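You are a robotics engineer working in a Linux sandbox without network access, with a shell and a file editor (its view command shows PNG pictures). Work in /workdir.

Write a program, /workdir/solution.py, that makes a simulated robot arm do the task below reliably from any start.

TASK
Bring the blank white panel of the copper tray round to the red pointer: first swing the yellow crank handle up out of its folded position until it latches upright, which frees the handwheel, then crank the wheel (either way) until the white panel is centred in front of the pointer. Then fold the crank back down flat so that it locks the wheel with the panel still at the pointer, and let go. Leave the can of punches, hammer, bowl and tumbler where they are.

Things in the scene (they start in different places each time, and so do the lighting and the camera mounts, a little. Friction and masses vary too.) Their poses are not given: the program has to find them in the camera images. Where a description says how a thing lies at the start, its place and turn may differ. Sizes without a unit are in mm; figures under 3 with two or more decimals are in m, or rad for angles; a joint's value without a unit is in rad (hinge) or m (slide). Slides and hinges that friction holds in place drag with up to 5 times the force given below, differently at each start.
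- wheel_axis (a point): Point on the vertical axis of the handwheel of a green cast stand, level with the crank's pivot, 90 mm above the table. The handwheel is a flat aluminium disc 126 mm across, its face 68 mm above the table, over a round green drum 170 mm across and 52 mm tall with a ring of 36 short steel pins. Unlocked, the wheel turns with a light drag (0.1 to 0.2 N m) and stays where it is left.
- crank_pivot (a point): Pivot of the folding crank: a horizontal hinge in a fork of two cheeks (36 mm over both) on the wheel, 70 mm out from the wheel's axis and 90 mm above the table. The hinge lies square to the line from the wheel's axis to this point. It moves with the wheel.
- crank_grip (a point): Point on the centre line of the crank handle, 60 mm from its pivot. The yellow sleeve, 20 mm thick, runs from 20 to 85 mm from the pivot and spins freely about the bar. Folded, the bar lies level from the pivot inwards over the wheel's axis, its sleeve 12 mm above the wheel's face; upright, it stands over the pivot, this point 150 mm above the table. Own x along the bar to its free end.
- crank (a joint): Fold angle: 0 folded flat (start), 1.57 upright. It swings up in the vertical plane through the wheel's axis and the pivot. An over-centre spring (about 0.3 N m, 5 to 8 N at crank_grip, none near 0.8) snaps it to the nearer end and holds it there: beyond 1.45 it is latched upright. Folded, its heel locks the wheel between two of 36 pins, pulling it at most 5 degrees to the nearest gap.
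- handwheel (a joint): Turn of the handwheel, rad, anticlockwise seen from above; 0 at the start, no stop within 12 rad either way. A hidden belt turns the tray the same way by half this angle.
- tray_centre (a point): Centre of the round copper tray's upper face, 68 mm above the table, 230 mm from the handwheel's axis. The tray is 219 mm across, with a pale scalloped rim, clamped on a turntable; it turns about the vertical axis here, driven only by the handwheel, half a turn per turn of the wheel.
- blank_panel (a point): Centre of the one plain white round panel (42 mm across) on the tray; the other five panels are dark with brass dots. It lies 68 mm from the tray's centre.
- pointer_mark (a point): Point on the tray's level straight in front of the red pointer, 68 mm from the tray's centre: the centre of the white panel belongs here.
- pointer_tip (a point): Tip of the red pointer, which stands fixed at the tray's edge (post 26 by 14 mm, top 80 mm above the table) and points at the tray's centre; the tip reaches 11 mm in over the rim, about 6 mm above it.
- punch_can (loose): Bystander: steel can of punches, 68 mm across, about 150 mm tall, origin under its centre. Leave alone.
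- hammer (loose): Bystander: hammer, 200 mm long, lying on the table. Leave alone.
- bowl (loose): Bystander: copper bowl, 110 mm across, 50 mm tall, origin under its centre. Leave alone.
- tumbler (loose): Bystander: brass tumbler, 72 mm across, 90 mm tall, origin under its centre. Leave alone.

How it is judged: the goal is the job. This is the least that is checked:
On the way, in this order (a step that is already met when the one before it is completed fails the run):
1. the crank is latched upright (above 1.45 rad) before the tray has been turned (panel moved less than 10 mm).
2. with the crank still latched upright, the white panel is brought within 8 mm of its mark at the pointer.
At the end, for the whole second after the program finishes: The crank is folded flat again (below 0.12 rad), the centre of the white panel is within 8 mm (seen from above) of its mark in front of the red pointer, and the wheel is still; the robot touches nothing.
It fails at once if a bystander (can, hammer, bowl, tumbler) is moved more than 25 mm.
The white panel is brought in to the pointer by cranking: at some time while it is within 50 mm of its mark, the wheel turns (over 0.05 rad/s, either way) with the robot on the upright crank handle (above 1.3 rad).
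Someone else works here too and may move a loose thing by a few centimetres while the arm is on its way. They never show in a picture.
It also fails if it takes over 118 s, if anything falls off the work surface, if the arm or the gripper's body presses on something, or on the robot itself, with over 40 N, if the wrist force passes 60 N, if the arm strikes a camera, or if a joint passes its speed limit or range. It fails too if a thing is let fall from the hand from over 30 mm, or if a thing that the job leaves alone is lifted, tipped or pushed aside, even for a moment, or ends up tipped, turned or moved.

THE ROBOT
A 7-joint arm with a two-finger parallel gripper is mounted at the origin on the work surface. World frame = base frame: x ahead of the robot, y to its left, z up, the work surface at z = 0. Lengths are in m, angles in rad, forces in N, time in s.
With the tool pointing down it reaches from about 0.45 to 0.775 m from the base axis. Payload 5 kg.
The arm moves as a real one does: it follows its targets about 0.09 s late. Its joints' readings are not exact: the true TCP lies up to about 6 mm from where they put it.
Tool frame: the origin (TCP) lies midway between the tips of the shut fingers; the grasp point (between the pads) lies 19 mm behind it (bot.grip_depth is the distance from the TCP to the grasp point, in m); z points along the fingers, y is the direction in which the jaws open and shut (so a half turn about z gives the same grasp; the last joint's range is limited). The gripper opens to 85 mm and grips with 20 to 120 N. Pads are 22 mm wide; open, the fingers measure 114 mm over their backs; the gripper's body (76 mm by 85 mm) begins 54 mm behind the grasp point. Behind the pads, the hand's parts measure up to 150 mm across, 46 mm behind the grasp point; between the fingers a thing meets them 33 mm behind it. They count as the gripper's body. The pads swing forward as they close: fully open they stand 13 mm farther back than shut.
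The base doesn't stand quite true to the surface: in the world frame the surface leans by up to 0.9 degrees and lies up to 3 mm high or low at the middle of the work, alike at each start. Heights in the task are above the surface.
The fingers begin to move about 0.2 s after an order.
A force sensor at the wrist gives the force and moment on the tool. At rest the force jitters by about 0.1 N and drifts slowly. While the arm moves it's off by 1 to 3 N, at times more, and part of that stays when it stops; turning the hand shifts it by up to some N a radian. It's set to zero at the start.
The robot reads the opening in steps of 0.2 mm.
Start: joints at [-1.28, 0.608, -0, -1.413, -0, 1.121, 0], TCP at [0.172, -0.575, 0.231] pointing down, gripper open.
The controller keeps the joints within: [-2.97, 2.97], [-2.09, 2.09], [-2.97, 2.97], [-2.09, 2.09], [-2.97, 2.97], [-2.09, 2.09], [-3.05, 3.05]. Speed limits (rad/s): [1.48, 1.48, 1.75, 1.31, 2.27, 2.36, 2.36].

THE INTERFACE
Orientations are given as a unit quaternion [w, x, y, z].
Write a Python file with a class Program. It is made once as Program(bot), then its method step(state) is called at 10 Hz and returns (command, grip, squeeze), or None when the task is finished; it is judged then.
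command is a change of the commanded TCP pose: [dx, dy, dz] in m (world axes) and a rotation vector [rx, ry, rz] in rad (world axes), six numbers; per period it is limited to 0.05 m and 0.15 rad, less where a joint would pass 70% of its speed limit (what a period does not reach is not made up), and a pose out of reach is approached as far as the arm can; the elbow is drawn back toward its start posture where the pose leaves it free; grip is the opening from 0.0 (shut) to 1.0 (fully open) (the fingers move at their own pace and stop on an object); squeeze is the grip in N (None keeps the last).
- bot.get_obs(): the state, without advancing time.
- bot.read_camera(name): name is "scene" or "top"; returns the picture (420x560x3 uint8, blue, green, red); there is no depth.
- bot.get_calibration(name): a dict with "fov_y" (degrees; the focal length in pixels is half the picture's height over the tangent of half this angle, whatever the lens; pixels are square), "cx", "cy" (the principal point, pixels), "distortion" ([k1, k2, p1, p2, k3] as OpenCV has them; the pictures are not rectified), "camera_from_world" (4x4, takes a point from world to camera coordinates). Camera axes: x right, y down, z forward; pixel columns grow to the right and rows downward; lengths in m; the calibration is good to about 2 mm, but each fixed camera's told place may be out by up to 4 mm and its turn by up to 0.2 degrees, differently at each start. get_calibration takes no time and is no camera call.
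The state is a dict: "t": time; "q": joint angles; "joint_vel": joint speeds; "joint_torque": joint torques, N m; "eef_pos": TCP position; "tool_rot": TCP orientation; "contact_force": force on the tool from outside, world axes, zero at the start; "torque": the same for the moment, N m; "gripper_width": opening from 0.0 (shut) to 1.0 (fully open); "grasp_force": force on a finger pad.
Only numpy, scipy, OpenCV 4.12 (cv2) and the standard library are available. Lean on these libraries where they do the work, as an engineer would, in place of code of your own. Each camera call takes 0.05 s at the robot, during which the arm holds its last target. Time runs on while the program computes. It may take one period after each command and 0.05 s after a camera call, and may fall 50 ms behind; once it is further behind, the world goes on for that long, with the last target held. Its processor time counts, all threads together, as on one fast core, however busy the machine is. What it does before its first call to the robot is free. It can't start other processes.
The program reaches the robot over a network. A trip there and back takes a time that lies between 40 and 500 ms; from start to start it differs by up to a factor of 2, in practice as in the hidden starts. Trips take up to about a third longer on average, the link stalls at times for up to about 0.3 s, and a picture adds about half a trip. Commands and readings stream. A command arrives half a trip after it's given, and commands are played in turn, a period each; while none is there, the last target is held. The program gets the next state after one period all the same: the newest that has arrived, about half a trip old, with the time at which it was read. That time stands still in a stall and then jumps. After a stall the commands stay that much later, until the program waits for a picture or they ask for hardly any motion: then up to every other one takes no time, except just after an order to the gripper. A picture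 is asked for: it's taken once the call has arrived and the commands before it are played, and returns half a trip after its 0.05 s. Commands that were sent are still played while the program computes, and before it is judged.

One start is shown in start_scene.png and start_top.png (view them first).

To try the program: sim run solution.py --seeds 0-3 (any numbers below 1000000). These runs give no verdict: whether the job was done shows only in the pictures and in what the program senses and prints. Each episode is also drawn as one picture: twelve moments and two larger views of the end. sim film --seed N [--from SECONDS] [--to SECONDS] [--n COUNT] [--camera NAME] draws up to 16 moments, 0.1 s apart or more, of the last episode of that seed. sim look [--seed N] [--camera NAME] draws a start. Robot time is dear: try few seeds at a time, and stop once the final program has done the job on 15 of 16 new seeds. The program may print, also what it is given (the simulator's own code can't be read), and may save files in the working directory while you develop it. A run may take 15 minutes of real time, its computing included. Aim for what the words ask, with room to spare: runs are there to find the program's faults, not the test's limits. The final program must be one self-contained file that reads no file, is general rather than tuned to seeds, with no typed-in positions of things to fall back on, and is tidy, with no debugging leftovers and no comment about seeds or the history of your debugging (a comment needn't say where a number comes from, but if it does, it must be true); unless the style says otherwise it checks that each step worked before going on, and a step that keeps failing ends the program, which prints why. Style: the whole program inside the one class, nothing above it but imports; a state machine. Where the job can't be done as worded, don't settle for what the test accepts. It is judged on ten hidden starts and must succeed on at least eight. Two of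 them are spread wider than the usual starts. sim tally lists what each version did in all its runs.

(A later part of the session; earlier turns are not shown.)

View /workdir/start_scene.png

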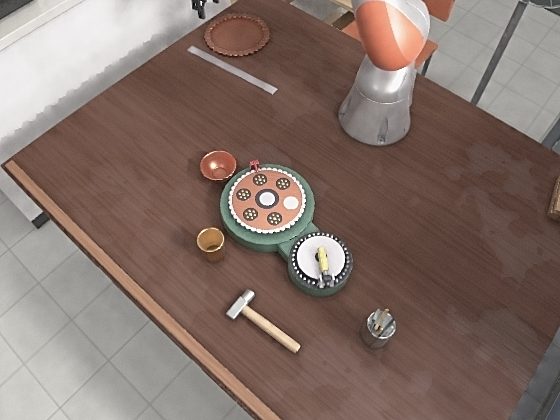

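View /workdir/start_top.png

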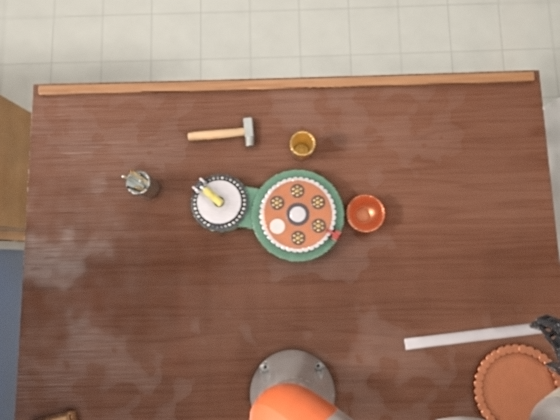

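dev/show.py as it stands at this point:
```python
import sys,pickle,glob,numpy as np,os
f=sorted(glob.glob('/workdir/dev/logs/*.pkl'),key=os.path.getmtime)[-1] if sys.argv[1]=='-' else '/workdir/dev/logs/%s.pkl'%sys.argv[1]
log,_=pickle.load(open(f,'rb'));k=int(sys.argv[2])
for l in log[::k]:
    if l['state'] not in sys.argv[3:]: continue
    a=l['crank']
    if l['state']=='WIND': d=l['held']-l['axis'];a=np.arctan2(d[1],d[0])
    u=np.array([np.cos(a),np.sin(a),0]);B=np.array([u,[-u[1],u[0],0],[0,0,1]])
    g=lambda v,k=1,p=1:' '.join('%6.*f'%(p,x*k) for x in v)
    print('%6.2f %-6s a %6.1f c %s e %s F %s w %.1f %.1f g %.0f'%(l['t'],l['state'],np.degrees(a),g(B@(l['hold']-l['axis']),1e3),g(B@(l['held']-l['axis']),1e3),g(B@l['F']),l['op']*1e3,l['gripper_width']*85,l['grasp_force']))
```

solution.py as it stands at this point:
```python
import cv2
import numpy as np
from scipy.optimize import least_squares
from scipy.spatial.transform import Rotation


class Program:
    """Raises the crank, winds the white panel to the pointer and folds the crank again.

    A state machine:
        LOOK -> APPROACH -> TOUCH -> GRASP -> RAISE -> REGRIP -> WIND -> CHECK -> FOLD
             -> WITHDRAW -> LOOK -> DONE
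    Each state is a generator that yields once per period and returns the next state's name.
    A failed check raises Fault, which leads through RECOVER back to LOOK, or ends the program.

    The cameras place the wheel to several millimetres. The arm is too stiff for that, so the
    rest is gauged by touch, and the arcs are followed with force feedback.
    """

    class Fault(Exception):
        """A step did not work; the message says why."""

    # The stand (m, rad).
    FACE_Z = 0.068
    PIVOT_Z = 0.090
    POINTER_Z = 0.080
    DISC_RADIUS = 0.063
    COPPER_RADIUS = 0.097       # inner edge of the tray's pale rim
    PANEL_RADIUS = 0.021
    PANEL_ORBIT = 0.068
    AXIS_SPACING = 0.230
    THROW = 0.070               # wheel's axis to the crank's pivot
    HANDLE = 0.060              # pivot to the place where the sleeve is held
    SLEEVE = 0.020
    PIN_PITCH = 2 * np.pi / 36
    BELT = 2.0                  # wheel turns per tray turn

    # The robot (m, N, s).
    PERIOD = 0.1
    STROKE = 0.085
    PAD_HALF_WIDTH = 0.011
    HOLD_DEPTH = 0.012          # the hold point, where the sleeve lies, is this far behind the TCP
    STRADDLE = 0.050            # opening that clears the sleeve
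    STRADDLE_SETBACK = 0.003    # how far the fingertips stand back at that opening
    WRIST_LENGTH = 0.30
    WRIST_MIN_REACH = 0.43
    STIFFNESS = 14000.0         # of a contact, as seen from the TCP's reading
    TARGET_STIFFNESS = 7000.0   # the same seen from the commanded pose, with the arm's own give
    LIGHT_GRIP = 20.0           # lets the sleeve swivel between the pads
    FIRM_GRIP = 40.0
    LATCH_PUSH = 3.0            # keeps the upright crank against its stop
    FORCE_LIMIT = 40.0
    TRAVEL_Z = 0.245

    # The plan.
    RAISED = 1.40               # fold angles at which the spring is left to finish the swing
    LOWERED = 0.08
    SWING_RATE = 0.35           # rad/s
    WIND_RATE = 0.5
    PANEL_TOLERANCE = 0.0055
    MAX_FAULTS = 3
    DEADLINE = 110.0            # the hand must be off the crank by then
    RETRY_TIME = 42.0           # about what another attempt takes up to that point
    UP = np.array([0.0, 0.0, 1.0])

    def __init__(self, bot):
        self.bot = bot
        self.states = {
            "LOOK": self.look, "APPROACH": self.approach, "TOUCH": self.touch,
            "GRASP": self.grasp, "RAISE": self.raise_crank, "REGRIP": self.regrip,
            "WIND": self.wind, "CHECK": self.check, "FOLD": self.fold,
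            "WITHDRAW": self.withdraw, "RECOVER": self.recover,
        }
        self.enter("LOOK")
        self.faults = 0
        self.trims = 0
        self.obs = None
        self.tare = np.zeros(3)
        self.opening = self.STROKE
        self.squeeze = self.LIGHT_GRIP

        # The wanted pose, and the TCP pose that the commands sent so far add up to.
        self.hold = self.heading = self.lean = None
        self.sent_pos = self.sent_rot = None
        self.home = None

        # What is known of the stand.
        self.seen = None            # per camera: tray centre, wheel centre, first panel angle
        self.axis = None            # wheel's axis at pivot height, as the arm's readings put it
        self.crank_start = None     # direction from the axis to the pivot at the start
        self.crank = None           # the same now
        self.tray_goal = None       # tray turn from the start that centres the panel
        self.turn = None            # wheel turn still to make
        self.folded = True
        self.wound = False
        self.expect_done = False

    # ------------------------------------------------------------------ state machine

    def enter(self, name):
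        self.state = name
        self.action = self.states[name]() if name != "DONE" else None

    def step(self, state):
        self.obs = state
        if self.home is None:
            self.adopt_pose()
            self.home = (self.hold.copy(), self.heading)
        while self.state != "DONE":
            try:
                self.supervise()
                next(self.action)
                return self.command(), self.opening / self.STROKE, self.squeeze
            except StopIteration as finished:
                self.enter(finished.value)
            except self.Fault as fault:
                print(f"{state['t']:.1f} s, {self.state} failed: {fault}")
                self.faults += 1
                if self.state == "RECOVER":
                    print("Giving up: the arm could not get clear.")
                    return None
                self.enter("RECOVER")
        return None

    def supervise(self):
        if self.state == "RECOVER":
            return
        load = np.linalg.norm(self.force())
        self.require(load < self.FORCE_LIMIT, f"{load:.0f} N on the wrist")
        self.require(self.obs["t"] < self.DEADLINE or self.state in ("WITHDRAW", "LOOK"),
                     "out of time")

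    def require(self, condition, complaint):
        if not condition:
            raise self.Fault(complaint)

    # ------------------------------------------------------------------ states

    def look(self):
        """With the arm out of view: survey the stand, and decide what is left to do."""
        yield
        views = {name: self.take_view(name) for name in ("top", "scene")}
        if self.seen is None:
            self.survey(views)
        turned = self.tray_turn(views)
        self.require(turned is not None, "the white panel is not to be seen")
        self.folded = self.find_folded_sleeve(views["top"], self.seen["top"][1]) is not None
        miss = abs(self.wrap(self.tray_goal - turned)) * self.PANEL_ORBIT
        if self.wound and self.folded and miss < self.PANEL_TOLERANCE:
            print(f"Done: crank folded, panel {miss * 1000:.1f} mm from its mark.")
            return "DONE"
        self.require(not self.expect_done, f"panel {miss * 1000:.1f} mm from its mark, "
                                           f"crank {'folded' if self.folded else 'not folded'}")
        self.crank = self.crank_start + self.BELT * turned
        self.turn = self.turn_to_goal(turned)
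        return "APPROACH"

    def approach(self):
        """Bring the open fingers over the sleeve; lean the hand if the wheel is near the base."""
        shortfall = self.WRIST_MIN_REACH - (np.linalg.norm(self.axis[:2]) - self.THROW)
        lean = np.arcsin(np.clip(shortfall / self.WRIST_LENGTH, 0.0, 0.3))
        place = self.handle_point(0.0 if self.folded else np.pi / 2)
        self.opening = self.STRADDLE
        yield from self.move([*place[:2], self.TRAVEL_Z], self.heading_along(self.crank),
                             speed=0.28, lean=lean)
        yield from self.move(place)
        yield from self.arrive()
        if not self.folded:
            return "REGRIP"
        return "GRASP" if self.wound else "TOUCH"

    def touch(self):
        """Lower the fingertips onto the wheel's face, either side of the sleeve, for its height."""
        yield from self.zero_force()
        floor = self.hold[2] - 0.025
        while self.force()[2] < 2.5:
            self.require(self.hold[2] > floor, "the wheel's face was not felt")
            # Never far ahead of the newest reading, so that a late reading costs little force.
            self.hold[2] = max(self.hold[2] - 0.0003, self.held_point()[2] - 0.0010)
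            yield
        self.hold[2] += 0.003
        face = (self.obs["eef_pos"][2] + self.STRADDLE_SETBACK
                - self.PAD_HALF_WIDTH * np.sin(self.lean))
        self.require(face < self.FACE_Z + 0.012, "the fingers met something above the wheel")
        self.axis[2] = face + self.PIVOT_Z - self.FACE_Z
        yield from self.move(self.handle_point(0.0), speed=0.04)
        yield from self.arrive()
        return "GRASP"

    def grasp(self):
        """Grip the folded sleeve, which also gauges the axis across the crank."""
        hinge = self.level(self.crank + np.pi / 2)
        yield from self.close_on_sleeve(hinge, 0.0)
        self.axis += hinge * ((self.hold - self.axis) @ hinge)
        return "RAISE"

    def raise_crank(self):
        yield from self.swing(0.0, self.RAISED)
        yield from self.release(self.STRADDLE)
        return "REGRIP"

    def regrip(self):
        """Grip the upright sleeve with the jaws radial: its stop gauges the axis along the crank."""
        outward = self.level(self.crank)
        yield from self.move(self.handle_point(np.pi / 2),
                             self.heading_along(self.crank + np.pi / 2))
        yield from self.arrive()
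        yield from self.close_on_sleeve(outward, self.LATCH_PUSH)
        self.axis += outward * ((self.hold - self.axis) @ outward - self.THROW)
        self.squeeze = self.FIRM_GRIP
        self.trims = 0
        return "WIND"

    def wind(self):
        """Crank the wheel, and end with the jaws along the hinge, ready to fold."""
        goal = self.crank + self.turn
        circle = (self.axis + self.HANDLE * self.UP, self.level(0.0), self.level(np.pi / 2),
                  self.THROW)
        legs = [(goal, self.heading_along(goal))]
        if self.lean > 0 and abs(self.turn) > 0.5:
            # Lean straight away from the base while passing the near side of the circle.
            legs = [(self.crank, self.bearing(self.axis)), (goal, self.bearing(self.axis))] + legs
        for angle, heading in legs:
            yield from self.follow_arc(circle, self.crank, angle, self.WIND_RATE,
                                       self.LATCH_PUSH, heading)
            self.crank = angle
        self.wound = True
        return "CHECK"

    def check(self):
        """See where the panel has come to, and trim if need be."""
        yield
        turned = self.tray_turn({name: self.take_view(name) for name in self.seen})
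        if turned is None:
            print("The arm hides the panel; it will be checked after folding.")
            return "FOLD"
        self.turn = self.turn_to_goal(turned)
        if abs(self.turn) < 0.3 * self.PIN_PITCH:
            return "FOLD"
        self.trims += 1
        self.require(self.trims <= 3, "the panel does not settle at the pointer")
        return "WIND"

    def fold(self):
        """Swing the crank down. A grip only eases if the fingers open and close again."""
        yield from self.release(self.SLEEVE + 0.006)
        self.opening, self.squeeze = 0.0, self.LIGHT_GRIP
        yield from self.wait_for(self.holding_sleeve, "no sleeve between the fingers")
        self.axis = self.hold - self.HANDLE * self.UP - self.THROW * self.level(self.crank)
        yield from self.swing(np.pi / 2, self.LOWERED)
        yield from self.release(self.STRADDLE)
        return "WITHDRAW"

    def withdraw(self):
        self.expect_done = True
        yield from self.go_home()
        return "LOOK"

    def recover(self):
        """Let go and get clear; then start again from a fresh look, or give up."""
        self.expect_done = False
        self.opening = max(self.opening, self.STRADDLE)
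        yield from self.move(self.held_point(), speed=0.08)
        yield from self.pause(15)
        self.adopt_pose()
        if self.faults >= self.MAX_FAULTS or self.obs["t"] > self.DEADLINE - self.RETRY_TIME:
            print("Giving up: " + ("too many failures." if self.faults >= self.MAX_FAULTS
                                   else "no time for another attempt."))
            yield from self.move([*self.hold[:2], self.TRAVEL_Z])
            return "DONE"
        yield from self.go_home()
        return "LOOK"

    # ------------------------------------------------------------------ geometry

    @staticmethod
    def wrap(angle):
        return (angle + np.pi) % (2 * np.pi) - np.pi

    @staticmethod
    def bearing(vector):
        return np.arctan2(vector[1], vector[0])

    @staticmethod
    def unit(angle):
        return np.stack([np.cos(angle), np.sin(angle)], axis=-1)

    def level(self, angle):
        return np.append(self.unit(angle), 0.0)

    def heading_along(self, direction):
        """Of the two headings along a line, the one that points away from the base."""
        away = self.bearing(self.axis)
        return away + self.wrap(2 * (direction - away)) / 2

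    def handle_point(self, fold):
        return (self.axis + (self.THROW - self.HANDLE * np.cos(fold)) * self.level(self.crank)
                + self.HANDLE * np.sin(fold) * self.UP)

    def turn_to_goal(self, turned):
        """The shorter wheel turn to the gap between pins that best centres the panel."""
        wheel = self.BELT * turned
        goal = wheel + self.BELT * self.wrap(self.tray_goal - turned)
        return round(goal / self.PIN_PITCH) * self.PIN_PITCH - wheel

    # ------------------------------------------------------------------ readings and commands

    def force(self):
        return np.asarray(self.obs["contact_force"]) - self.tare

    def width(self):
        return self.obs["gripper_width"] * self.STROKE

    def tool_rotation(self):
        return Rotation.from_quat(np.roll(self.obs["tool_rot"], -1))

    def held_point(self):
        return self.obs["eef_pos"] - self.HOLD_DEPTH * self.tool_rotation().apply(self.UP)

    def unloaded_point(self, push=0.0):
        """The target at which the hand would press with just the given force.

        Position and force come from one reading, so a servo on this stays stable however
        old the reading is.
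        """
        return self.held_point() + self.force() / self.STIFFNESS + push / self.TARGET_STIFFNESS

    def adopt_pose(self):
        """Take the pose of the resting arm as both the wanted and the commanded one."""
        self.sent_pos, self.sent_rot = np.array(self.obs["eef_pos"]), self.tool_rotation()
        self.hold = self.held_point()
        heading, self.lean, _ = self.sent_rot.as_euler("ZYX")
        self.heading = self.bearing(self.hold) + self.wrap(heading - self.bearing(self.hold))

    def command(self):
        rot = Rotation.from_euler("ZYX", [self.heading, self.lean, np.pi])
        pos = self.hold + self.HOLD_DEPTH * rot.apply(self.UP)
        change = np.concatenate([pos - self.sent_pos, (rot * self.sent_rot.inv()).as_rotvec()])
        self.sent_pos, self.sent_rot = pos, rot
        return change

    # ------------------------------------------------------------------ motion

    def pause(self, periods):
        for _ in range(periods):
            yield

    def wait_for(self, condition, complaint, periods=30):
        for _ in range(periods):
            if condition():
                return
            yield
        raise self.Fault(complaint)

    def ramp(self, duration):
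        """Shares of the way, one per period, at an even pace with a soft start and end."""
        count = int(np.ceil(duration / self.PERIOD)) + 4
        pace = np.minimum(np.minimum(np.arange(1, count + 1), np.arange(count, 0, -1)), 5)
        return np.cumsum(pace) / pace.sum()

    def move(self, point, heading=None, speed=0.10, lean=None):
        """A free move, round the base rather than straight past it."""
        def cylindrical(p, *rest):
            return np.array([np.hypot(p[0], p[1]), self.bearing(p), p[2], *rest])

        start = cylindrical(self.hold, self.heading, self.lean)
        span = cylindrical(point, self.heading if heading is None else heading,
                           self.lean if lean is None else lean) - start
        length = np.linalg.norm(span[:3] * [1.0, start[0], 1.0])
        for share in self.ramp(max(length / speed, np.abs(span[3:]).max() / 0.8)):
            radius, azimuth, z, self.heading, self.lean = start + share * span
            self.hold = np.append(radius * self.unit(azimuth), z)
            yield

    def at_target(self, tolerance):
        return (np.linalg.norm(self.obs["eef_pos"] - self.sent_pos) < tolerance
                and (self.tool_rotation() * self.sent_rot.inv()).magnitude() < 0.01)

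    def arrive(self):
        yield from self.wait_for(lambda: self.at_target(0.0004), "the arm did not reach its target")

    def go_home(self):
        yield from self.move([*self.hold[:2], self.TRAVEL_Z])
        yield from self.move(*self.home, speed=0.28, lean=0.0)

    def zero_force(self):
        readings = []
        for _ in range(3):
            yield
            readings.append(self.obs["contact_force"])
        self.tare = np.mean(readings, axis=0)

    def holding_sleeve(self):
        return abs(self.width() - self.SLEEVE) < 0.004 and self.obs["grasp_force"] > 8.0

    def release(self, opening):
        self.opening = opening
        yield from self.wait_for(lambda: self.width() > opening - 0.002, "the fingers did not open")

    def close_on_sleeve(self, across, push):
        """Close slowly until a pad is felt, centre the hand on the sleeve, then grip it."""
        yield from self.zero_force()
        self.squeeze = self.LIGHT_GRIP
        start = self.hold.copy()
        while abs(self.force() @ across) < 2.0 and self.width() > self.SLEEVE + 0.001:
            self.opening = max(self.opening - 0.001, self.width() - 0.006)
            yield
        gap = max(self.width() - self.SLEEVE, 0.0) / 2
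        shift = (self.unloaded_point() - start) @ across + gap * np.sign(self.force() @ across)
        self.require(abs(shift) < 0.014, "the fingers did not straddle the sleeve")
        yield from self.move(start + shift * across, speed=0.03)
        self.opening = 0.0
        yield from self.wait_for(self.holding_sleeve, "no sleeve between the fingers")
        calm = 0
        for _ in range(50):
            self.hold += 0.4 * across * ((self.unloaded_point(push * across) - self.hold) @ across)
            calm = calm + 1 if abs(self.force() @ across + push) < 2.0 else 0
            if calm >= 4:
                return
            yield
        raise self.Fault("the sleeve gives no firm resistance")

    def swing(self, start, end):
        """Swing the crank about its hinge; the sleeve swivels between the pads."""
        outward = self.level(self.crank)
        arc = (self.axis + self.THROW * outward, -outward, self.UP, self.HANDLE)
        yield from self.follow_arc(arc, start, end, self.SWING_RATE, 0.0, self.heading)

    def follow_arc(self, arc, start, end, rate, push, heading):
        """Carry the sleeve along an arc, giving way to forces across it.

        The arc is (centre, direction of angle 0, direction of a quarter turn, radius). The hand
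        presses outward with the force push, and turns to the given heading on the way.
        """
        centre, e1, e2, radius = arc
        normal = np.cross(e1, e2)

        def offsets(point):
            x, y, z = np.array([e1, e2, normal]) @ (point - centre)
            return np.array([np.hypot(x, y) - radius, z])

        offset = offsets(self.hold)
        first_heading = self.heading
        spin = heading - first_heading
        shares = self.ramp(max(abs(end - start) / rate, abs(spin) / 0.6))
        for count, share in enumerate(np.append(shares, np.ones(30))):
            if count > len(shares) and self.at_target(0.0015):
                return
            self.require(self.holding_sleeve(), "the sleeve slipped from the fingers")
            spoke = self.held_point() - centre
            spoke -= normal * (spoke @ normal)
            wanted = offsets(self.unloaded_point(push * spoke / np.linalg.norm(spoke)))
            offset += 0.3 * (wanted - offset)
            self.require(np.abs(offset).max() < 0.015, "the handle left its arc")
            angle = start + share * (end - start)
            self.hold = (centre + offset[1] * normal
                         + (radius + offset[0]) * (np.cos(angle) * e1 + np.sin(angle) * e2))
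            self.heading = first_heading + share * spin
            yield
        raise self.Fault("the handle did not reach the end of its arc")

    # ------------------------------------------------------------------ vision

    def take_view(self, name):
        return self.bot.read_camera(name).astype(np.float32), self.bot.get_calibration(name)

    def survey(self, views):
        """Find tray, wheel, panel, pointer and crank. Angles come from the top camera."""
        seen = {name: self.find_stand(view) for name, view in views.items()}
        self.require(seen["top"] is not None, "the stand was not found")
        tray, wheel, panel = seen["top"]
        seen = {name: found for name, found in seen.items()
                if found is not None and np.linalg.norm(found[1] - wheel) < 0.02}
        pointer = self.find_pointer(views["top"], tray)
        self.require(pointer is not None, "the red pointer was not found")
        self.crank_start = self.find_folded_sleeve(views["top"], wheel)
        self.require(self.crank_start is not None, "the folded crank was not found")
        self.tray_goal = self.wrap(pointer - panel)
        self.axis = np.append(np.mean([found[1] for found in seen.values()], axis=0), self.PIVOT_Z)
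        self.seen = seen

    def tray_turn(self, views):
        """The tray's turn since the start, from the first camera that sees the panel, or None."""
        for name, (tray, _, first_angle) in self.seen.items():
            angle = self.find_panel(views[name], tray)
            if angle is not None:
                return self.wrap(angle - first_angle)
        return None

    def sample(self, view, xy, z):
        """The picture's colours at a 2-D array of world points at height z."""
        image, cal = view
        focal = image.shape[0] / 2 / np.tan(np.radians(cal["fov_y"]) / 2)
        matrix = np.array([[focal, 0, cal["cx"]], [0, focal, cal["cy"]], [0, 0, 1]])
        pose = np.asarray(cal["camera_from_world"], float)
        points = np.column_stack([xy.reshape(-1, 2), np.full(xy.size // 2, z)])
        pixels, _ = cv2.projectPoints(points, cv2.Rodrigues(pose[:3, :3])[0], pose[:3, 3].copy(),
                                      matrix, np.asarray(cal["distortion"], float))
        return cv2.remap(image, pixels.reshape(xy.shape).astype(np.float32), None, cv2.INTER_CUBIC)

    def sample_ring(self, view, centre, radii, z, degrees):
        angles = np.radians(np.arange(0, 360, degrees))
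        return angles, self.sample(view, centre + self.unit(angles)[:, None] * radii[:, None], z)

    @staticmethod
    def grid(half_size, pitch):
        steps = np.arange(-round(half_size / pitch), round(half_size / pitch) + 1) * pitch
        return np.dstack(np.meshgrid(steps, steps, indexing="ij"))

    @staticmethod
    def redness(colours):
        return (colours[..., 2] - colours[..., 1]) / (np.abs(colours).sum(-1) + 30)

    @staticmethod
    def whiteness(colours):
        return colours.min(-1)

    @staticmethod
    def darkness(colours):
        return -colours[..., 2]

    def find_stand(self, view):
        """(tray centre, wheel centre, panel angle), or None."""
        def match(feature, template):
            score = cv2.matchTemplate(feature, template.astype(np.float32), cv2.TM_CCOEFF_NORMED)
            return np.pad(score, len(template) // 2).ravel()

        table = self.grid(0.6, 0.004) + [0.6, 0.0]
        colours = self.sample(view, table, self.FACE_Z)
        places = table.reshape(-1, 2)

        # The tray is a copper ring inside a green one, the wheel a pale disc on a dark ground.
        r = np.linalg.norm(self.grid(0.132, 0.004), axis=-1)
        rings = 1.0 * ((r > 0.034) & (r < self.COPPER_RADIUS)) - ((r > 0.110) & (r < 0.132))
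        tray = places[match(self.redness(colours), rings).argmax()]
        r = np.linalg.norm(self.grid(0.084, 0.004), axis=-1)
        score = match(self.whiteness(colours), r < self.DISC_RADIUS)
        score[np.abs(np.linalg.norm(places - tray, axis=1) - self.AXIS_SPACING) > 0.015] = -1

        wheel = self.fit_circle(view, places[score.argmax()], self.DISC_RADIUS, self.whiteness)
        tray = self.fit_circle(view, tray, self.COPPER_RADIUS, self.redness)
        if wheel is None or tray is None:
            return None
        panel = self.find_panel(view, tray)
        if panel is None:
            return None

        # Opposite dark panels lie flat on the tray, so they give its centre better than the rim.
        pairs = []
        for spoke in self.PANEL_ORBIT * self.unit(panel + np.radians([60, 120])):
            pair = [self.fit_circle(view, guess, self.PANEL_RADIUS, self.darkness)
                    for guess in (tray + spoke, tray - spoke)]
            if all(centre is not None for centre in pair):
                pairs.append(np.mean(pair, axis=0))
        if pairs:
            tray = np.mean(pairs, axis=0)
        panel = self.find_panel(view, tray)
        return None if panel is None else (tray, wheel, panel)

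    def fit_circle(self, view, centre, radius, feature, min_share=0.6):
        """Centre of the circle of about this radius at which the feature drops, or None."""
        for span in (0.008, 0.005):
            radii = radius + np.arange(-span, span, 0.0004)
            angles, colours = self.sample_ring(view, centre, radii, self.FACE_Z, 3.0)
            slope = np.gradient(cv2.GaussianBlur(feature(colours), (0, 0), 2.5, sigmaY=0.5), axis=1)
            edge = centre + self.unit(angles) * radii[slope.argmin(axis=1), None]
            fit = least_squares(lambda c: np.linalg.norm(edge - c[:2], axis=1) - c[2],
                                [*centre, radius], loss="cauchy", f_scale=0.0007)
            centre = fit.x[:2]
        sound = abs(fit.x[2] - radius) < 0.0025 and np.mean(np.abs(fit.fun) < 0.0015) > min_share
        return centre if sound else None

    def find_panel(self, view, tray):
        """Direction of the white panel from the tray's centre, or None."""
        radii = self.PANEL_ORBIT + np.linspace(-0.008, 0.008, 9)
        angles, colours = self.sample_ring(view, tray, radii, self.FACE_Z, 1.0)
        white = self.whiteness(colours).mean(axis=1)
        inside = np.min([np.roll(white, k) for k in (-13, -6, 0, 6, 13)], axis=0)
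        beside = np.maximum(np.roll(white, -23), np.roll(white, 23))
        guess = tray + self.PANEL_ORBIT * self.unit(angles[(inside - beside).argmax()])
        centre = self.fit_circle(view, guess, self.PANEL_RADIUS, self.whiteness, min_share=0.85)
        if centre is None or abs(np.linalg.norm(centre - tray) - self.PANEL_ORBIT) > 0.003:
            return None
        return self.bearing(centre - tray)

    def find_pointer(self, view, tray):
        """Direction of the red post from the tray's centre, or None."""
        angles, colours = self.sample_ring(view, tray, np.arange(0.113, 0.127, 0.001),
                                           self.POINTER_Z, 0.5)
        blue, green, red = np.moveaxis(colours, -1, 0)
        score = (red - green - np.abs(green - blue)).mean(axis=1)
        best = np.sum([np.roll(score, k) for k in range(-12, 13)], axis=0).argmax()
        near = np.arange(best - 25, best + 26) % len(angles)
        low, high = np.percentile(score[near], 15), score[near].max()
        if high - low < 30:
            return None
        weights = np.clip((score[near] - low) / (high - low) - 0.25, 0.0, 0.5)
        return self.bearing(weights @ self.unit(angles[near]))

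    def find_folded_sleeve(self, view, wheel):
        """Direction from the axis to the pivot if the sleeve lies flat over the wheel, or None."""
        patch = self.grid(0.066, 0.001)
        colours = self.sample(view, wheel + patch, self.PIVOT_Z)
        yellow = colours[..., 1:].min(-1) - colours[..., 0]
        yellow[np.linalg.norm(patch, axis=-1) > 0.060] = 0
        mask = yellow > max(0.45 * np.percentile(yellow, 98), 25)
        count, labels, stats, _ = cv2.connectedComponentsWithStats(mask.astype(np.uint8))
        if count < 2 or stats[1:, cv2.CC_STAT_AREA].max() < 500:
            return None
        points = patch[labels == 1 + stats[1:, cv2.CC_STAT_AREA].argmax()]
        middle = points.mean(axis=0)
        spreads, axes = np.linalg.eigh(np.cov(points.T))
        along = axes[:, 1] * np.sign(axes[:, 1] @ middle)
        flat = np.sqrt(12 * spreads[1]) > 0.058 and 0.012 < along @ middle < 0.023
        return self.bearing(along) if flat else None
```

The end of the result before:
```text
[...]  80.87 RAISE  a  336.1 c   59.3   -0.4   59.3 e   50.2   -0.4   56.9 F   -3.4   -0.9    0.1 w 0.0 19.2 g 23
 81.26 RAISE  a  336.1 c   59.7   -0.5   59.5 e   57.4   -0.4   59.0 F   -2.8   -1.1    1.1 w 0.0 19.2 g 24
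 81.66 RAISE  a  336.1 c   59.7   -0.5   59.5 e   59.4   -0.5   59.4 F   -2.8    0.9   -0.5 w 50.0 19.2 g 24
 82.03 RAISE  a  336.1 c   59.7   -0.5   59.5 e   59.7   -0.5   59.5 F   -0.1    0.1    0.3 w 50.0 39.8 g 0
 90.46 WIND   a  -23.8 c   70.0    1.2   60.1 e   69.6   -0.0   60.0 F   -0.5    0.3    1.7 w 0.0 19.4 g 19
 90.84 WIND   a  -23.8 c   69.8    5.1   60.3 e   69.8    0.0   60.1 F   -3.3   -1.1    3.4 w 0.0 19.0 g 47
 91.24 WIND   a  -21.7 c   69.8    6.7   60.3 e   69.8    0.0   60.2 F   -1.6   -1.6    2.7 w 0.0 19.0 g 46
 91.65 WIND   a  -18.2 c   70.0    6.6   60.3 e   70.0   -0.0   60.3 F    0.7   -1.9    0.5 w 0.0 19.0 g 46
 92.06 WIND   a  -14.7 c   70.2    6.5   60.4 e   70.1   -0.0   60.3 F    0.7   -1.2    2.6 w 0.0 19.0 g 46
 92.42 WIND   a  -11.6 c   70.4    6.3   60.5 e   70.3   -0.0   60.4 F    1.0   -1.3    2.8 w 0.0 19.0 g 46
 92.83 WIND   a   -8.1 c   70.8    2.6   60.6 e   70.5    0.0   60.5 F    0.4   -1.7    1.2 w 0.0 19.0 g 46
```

```bash
cd /workdir; sed -i 's|self.WRIST_LENGTH, 0.0, 0.3))|self.WRIST_LENGTH, 0.0, 0.4))|' solution.py; cat > /tmp/h.py <<'E'
import sys,pickle,glob,numpy as np,cv2
sys.path.insert(0,'/workdir')
from solution import Program
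for f in sorted(glob.glob('/workdir/dev/logs/*'))[1:]:
    log,ims=pickle.load(open(f,'rb'));p=Program(None)
    V=[{n:(im.astype('f4'),c) for s,n,im,c in ims[k:k+2]} for k in (0,len(ims)-2)];p.survey(V[0]);o=[]
    for v in V:
        def cen(n,z):
            g=p.grid(.066,.001);c=p.sample(v[n],p.seen[n][1]+g,z);y=c[...,1:].min(-1)-c[...,0];y[np.linalg.norm(g,axis=-1)>.064]=0
            return g[y>.45*np.percentile(y,98)].mean(0)
        zs=np.arange(.08,.11,.0005);o.append(zs[np.argmin([np.linalg.norm(cen('top',z)-cen('scene',z)) for z in zs])]*1e3)
    print(f[-12:],'sleeve height start/end',np.round(o,1))
E
python3 /tmp/h.py; sed -n 1,260p solution.py; awk 'length>100' solution.py
```

```text
17221887.pkl sleeve height start/end [95.  91.5]
17292243.pkl sleeve height start/end [93.5 92.5]
17292247.pkl sleeve height start/end [93.5 93.5]
17292262.pkl sleeve height start/end [93.5 94. ]
17467221.pkl sleeve height start/end [94.5 93.5]
17594751.pkl sleeve height start/end [93.  95.5]
import cv2
import numpy as np
from scipy.optimize import least_squares
from scipy.spatial.transform import Rotation


class Program:
    """Raises the crank, winds the white panel to the pointer and folds the crank again.

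    A state machine:
        LOOK -> APPROACH -> TOUCH -> GRASP -> RAISE -> REGRIP -> WIND -> CHECK -> FOLD
             -> WITHDRAW -> LOOK -> DONE
    Each state is a generator that yields once per period and returns the next state's name.
    A failed check raises Fault, which leads through RECOVER back to LOOK, or ends the program.

    The cameras place the wheel to several millimetres. The arm is too stiff for that, so the
    rest is gauged by touch, and the arcs are followed with force feedback.
    """

    class Fault(Exception):
        """A step did not work; the message says why."""

    # The stand (m, rad).
    FACE_Z = 0.068
    PIVOT_Z = 0.090
    POINTER_Z = 0.080
    DISC_RADIUS = 0.063
    COPPER_RADIUS = 0.097       # inner edge of the tray's pale rim
    PANEL_RADIUS = 0.021
    PANEL_ORBIT = 0.068
    AXIS_SPACING = 0.230
    THROW = 0.070               # wheel's axis to the crank's pivot
    HANDLE = 0.060              # pivot to the place where the sleeve is held
    SLEEVE = 0.020
    PIN_PITCH = 2 * np.pi / 36
    BELT = 2.0                  # wheel turns per tray turn

    # The robot (m, N, s).
    PERIOD = 0.1
    STROKE = 0.085
    PAD_HALF_WIDTH = 0.011
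    HOLD_DEPTH = 0.012          # the hold point, where the sleeve lies, is this far behind the TCP
    STRADDLE = 0.050            # opening that clears the sleeve
    STRADDLE_SETBACK = 0.003    # how far the fingertips stand back at that opening
    WRIST_LENGTH = 0.30
    WRIST_MIN_REACH = 0.43
    STIFFNESS = 14000.0         # of a contact, as seen from the TCP's reading
    TARGET_STIFFNESS = 7000.0   # the same seen from the commanded pose, with the arm's own give
    LIGHT_GRIP = 20.0           # lets the sleeve swivel between the pads
    FIRM_GRIP = 40.0
    LATCH_PUSH = 3.0            # keeps the upright crank against its stop
    FORCE_LIMIT = 40.0
    TRAVEL_Z = 0.245

    # The plan.
    RAISED = 1.40               # fold angles at which the spring is left to finish the swing
    LOWERED = 0.08
    SWING_RATE = 0.35           # rad/s
    WIND_RATE = 0.5
    PANEL_TOLERANCE = 0.0055
    MAX_FAULTS = 3
    DEADLINE = 110.0            # the hand must be off the crank by then
    RETRY_TIME = 42.0           # about what another attempt takes up to that point
    UP = np.array([0.0, 0.0, 1.0])

    def __init__(self, bot):
        self.bot = bot
        self.states = {
            "LOOK": self.look, "APPROACH": self.approach, "TOUCH": self.touch,
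            "GRASP": self.grasp, "RAISE": self.raise_crank, "REGRIP": self.regrip,
            "WIND": self.wind, "CHECK": self.check, "FOLD": self.fold,
            "WITHDRAW": self.withdraw, "RECOVER": self.recover,
        }
        self.enter("LOOK")
        self.faults = 0
        self.trims = 0
        self.obs = None
        self.tare = np.zeros(3)
        self.opening = self.STROKE
        self.squeeze = self.LIGHT_GRIP

        # The wanted pose, and the TCP pose that the commands sent so far add up to.
        self.hold = self.heading = self.lean = None
        self.sent_pos = self.sent_rot = None
        self.home = None

        # What is known of the stand.
        self.seen = None            # per camera: tray centre, wheel centre, first panel angle
        self.axis = None            # wheel's axis at pivot height, as the arm's readings put it
        self.crank_start = None     # direction from the axis to the pivot at the start
        self.crank = None           # the same now
        self.tray_goal = None       # tray turn from the start that centres the panel
        self.turn = None            # wheel turn still to make
        self.folded = True
        self.wound = False
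        self.expect_done = False

    # ------------------------------------------------------------------ state machine

    def enter(self, name):
        self.state = name
        self.action = self.states[name]() if name != "DONE" else None

    def step(self, state):
        self.obs = state
        if self.home is None:
            self.adopt_pose()
            self.home = (self.hold.copy(), self.heading)
        while self.state != "DONE":
            try:
                self.supervise()
                next(self.action)
                return self.command(), self.opening / self.STROKE, self.squeeze
            except StopIteration as finished:
                self.enter(finished.value)
            except self.Fault as fault:
                print(f"{state['t']:.1f} s, {self.state} failed: {fault}")
                self.faults += 1
                if self.state == "RECOVER":
                    print("Giving up: the arm could not get clear.")
                    return None
                self.enter("RECOVER")
        return None

    def supervise(self):
        if self.state == "RECOVER":
            return
        load = np.linalg.norm(self.force())
        self.require(load < self.FORCE_LIMIT, f"{load:.0f} N on the wrist")
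        self.require(self.obs["t"] < self.DEADLINE or self.state in ("WITHDRAW", "LOOK"),
                     "out of time")

    def require(self, condition, complaint):
        if not condition:
            raise self.Fault(complaint)

    # ------------------------------------------------------------------ states

    def look(self):
        """With the arm out of view: survey the stand, and decide what is left to do."""
        yield
        views = {name: self.take_view(name) for name in ("top", "scene")}
        if self.seen is None:
            self.survey(views)
        turned = self.tray_turn(views)
        self.require(turned is not None, "the white panel is not to be seen")
        self.folded = self.find_folded_sleeve(views["top"], self.seen["top"][1]) is not None
        miss = abs(self.wrap(self.tray_goal - turned)) * self.PANEL_ORBIT
        if self.wound and self.folded and miss < self.PANEL_TOLERANCE:
            print(f"Done: crank folded, panel {miss * 1000:.1f} mm from its mark.")
            return "DONE"
        self.require(not self.expect_done, f"panel {miss * 1000:.1f} mm from its mark, "
                                           f"crank {'folded' if self.folded else 'not folded'}")
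        self.crank = self.crank_start + self.BELT * turned
        self.turn = self.turn_to_goal(turned)
        return "APPROACH"

    def approach(self):
        """Bring the open fingers over the sleeve; lean the hand if the wheel is near the base."""
        shortfall = self.WRIST_MIN_REACH - (np.linalg.norm(self.axis[:2]) - self.THROW)
        lean = np.arcsin(np.clip(shortfall / self.WRIST_LENGTH, 0.0, 0.4))
        place = self.handle_point(0.0 if self.folded else np.pi / 2)
        self.opening = self.STRADDLE
        yield from self.move([*place[:2], self.TRAVEL_Z], self.heading_along(self.crank),
                             speed=0.28, lean=lean)
        yield from self.move(place)
        yield from self.arrive()
        if not self.folded:
            return "REGRIP"
        return "GRASP" if self.wound else "TOUCH"

    def touch(self):
        """Lower the fingertips onto the wheel's face, either side of the sleeve, for its height."""
        yield from self.zero_force()
        floor = self.hold[2] - 0.025
        while self.force()[2] < 2.5:
            self.require(self.hold[2] > floor, "the wheel's face was not felt")
            # Never far ahead of the newest reading, so that a late reading costs little force.
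            self.hold[2] = max(self.hold[2] - 0.0003, self.held_point()[2] - 0.0010)
            yield
        self.hold[2] += 0.003
        face = (self.obs["eef_pos"][2] + self.STRADDLE_SETBACK
                - self.PAD_HALF_WIDTH * np.sin(self.lean))
        self.require(face < self.FACE_Z + 0.012, "the fingers met something above the wheel")
        self.axis[2] = face + self.PIVOT_Z - self.FACE_Z
        yield from self.move(self.handle_point(0.0), speed=0.04)
        yield from self.arrive()
        return "GRASP"

    def grasp(self):
        """Grip the folded sleeve, which also gauges the axis across the crank."""
        hinge = self.level(self.crank + np.pi / 2)
        yield from self.close_on_sleeve(hinge, 0.0)
        self.axis += hinge * ((self.hold - self.axis) @ hinge)
        return "RAISE"

    def raise_crank(self):
        yield from self.swing(0.0, self.RAISED)
        yield from self.release(self.STRADDLE)
        return "REGRIP"

    def regrip(self):
        """Grip the upright sleeve with the jaws radial: its stop gauges the axis along the crank."""
        outward = self.level(self.crank)
        yield from self.move(self.handle_point(np.pi / 2),
                             self.heading_along(self.crank + np.pi / 2))
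        yield from self.arrive()
        yield from self.close_on_sleeve(outward, self.LATCH_PUSH)
        self.axis += outward * ((self.hold - self.axis) @ outward - self.THROW)
        self.squeeze = self.FIRM_GRIP
        self.trims = 0
        return "WIND"

    def wind(self):
        """Crank the wheel, and end with the jaws along the hinge, ready to fold."""
        goal = self.crank + self.turn
        circle = (self.axis + self.HANDLE * self.UP, self.level(0.0), self.level(np.pi / 2),
                  self.THROW)
        legs = [(goal, self.heading_along(goal))]
        if self.lean > 0 and abs(self.turn) > 0.5:
            # Lean straight away from the base while passing the near side of the circle.
            legs = [(self.crank, self.bearing(self.axis)), (goal, self.bearing(self.axis))] + legs
        for angle, heading in legs:
            yield from self.follow_arc(circle, self.crank, angle, self.WIND_RATE,
                                       self.LATCH_PUSH, heading)
            self.crank = angle
        self.wound = True
        return "CHECK"

    def check(self):
        """See where the panel has come to, and trim if need be."""
        yield
        turned = self.tray_turn({name: self.take_view(name) for name in self.seen})
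        if turned is None:
            print("The arm hides the panel; it will be checked after folding.")
            return "FOLD"
        self.turn = self.turn_to_goal(turned)
        if abs(self.turn) < 0.3 * self.PIN_PITCH:
            return "FOLD"
        self.trims += 1
        self.require(self.trims <= 3, "the panel does not settle at the pointer")
        return "WIND"

    def fold(self):
        """Swing the crank down. A grip only eases if the fingers open and close again."""
        yield from self.release(self.SLEEVE + 0.006)
        self.opening, self.squeeze = 0.0, self.LIGHT_GRIP
        yield from self.wait_for(self.holding_sleeve, "no sleeve between the fingers")
        self.axis = self.hold - self.HANDLE * self.UP - self.THROW * self.level(self.crank)
        yield from self.swing(np.pi / 2, self.LOWERED)
        yield from self.release(self.STRADDLE)
        return "WITHDRAW"

    def withdraw(self):
        self.expect_done = True
        yield from self.go_home()
        return "LOOK"

    def recover(self):
        """Let go and get clear; then start again from a fresh look, or give up."""
        """Grip the upright sleeve with the jaws radial: its stop gauges the axis along the crank."""
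```

```bash
cd /workdir; sed -i 's|Grip the upright sleeve with the jaws radial: its stop gauges the axis along the crank.|Grip the upright sleeve with the jaws radial; its stop gauges the axis that way.|' solution.py; sim run solution.py --seeds 2000-2007
```

```text
seed 2000: ran (65.44 s, 0.24 s of it while the program computed)
  peaks (forces smoothed over 0.04 s; joint_speed as a share of its limit): {'wrist_N': 26.63, 'joint_speed': 0.38}
  printed:
    Done: crank folded, panel 0.4 mm from its mark.
seed 2001: ran (63.71 s, 0.26 s of it while the program computed)
  peaks (forces smoothed over 0.04 s; joint_speed as a share of its limit): {'wrist_N': 23.08, 'joint_speed': 0.38}
  printed:
    Done: crank folded, panel 1.2 mm from its mark.
seed 2002: ran (57.18 s, 0.17 s of it while the program computed)
  peaks (forces smoothed over 0.04 s; joint_speed as a share of its limit): {'wrist_N': 22.73, 'joint_speed': 0.31}
  printed:
    Done: crank folded, panel 3.1 mm from its mark.
seed 2003: ran (66.31 s, 0.21 s of it while the program computed)
  peaks (forces smoothed over 0.04 s; joint_speed as a share of its limit): {'wrist_N': 21.95, 'joint_speed': 0.32}
  printed:
    Done: crank folded, panel 2.3 mm from its mark.
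seed 2004: ran (58.0 s, 0.12 s of it while the program computed)
  peaks (forces smoothed over 0.04 s; joint_speed as a share of its limit): {'wrist_N': 26.66, 'joint_speed': 0.36}
  printed:
    Done: crank folded, panel 2.0 mm from its mark.
seed 2005: ran (58.32 s, 0.17 s of it while the program computed)
  peaks (forces smoothed over 0.04 s; joint_speed as a share of its limit): {'wrist_N': 25.65, 'joint_speed': 0.29}
  printed:
    Done: crank folded, panel 1.7 mm from its mark.
seed 2006: ran (64.6 s, 0.21 s of it while the program computed)
  peaks (forces smoothed over 0.04 s; joint_speed as a share of its limit): {'wrist_N': 23.5, 'joint_speed': 0.29}
  printed:
    Done: crank folded, panel 2.5 mm from its mark.
seed 2007: ran (58.69 s, 0.19 s of it while the program computed)
  peaks (forces smoothed over 0.04 s; joint_speed as a share of its limit): {'wrist_N': 27.83, 'joint_speed': 0.31}
  printed:
    Done: crank folded, panel 0.2 mm from its mark.
seed 2000 drawn, picture: /workdir/pics/film_56_2000.png
seed 2001 drawn, picture: /workdir/pics/film_56_2001.png
seed 2002 drawn, picture: /workdir/pics/film_56_2002.png
seed 2003 drawn, picture: /workdir/pics/film_56_2003.png
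seed 2004 drawn, picture: /workdir/pics/film_56_2004.png
seed 2005 drawn, picture: /workdir/pics/film_56_2005.png
seed 2006 drawn, picture: /workdir/pics/film_56_2006.png
seed 2007 drawn, picture: /workdir/pics/film_56_2007.png
8 run
```

```bash
cd /workdir; sim run solution.py --seeds 2008-2015 | grep -v drawn; python3 - <<'E'
import glob,cv2,numpy as np
fs=sorted(glob.glob('/workdir/pics/film_*_20[01]?.png'),key=lambda f:f[-8:])
T=[cv2.imread(f)[675+90:675+330,90:510] for f in fs];print(len(T))
cv2.imwrite('/tmp/z.png',np.vstack([np.hstack(T[i:i+4]) for i in range(0,16,4)]))
S=[np.hstack([cv2.imread(f)[:225,:300][50:215,40:260],cv2.resize(cv2.imread(f)[675:,600:],(300,225),interpolation=cv2.INTER_AREA)[50:215,40:260]]) for f in fs]
cv2.imwrite('/tmp/y.png',np.vstack([np.hstack(S[i:i+4]) for i in range(0,16,4)]))
E
sim tally
```

View /tmp/z.png

View /tmp/y.png

```text
seed 2008: ran (56.32 s, 0.22 s of it while the program computed)
  peaks (forces smoothed over 0.04 s; joint_speed as a share of its limit): {'wrist_N': 29.22, 'joint_speed': 0.31}
  printed:
    Done: crank folded, panel 0.0 mm from its mark.
seed 2009: ran (56.54 s, 0.22 s of it while the program computed)
  peaks (forces smoothed over 0.04 s; joint_speed as a share of its limit): {'wrist_N': 21.07, 'joint_speed': 0.32}
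  printed:
    Done: crank folded, panel 0.3 mm from its mark.
seed 2010: ran (55.7 s, 0.22 s of it while the program computed)
  peaks (forces smoothed over 0.04 s; joint_speed as a share of its limit): {'wrist_N': 20.4, 'joint_speed': 0.32}
  printed:
    Done: crank folded, panel 2.1 mm from its mark.
seed 2011: ran (59.62 s, 0.17 s of it while the program computed)
  peaks (forces smoothed over 0.04 s; joint_speed as a share of its limit): {'wrist_N': 25.54, 'joint_speed': 0.31}
  printed:
    Done: crank folded, panel 0.0 mm from its mark.
seed 2012: ran (59.57 s, 0.11 s of it while the program computed)
  peaks (forces smoothed over 0.04 s; joint_speed as a share of its limit): {'wrist_N': 23.28, 'joint_speed': 0.33}
  printed:
    Done: crank folded, panel 1.5 mm from its mark.
seed 2013: ran (66.9 s, 0.18 s of it while the program computed)
  peaks (forces smoothed over 0.04 s; joint_speed as a share of its limit): {'wrist_N': 23.65, 'joint_speed': 0.32}
  printed:
    Done: crank folded, panel 0.5 mm from its mark.
seed 2014: ran (66.76 s, 0.21 s of it while the program computed)
  peaks (forces smoothed over 0.04 s; joint_speed as a share of its limit): {'wrist_N': 24.01, 'joint_speed': 0.31}
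  printed:
    Done: crank folded, panel 1.9 mm from its mark.
seed 2015: ran (53.98 s, 0.19 s of it while the program computed)
  peaks (forces smoothed over 0.04 s; joint_speed as a share of its limit): {'wrist_N': 24.53, 'joint_speed': 0.32}
  printed:
    Done: crank folded, panel 0.2 mm from its mark.
8 run
16
version 1, dev/capture.py: 12 runs, on seeds 0-11; peak wrist force 0 N, highest fall 0 mm, largest shift of a thing to be left alone 0 mm
version 2, dev/exp1.py: 1 runs, on seeds 0; peak wrist force 20 N, highest fall 0 mm, largest shift of a thing to be left alone 0 mm
version 3, dev/inst.py: 1 runs, on seeds 0; peak wrist force 48 N, highest fall 0 mm, largest shift of a thing to be left alone 0 mm
version 4, dev/inst.py: 1 runs, on seeds 0; peak wrist force 25 N, highest fall 0 mm, largest shift of a thing to be left alone 0 mm
version 5, dev/inst.py: 3 runs, on seeds 1,6,10; peak wrist force 31 N, highest fall 0 mm, largest shift of a thing to be left alone 0 mm
version 6, dev/capture.py: 28 runs, on seeds 100-127; peak wrist force 0 N, highest fall 0 mm, largest shift of a thing to be left alone 0 mm
version 7, dev/inst.py: 1 runs, on seeds 5; peak wrist force 24 N, highest fall 0 mm, largest shift of a thing to be left alone 0 mm
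version 8, dev/inst.py: 1 runs, on seeds 114; peak wrist force 26 N, highest fall 0 mm, largest shift of a thing to be left alone 0 mm
version 9, solution.py as it stands: 16 runs, on seeds 2000-2015; peak wrist force 29 N, highest fall 0 mm, largest shift of a thing to be left alone 0 mm
```

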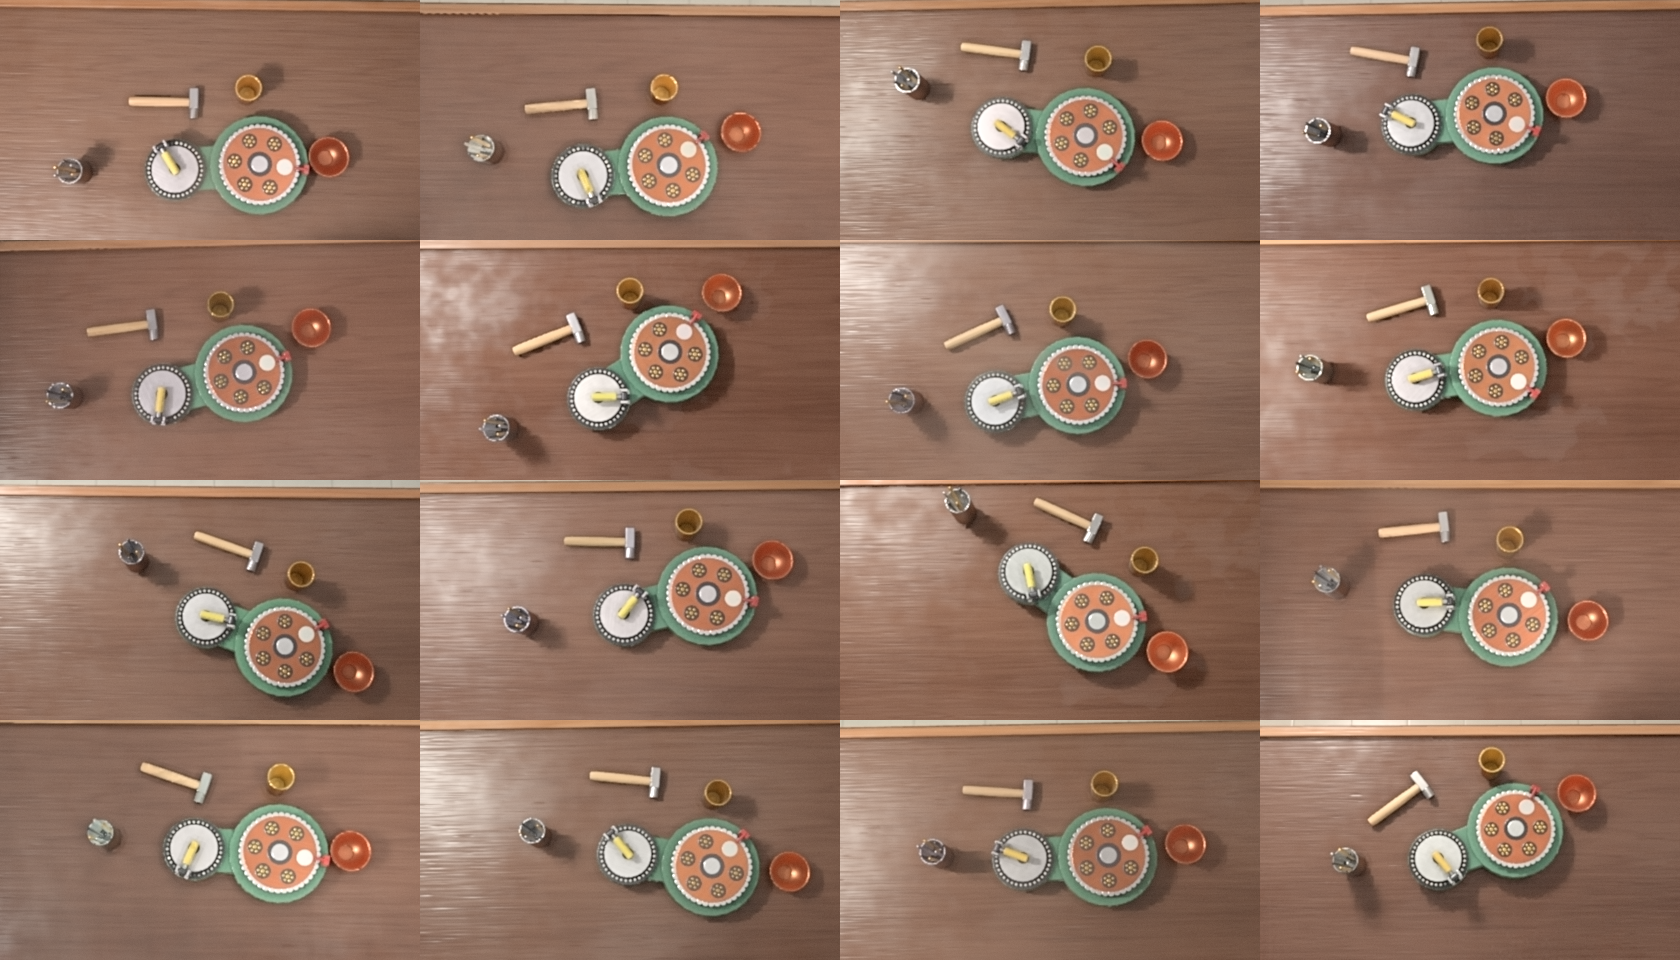

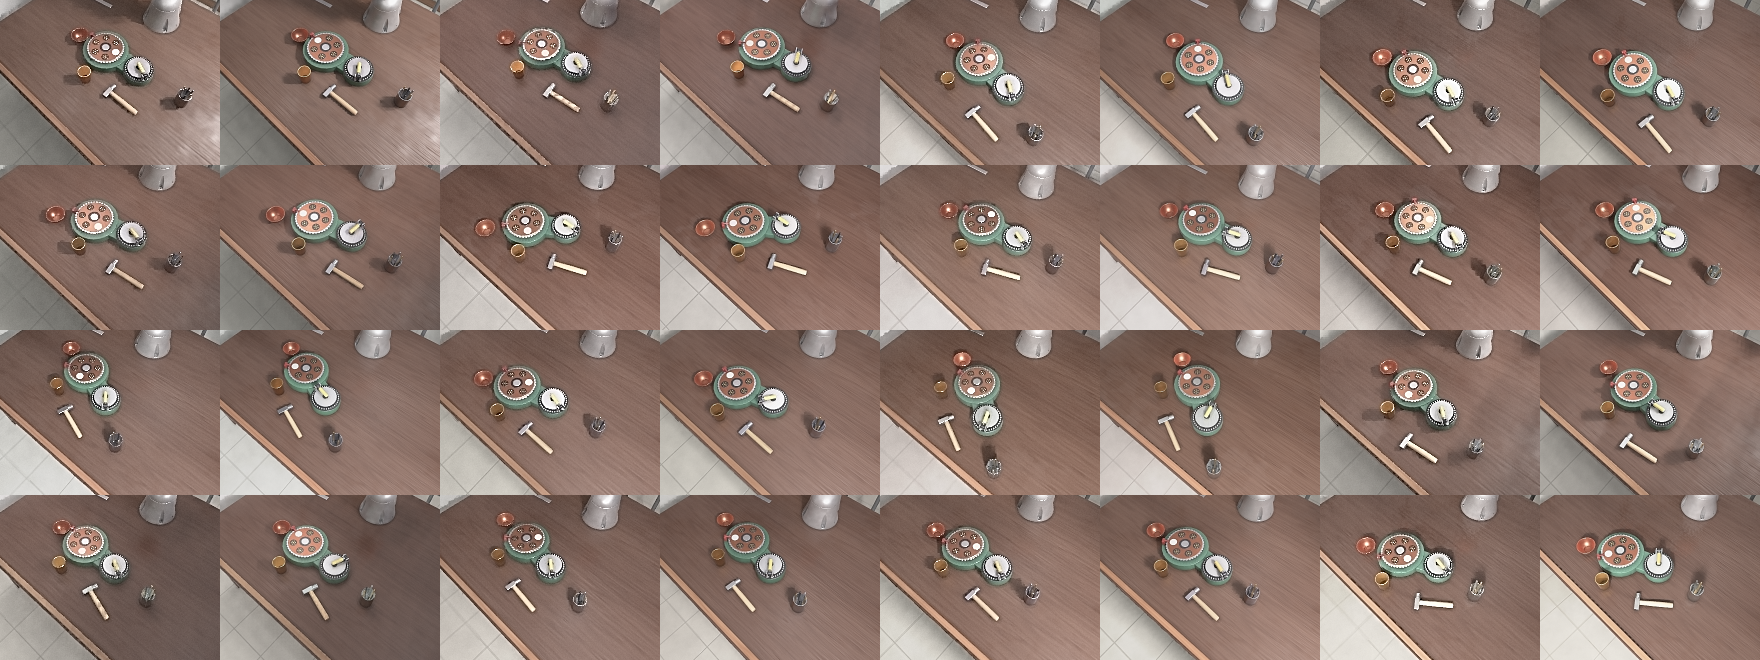

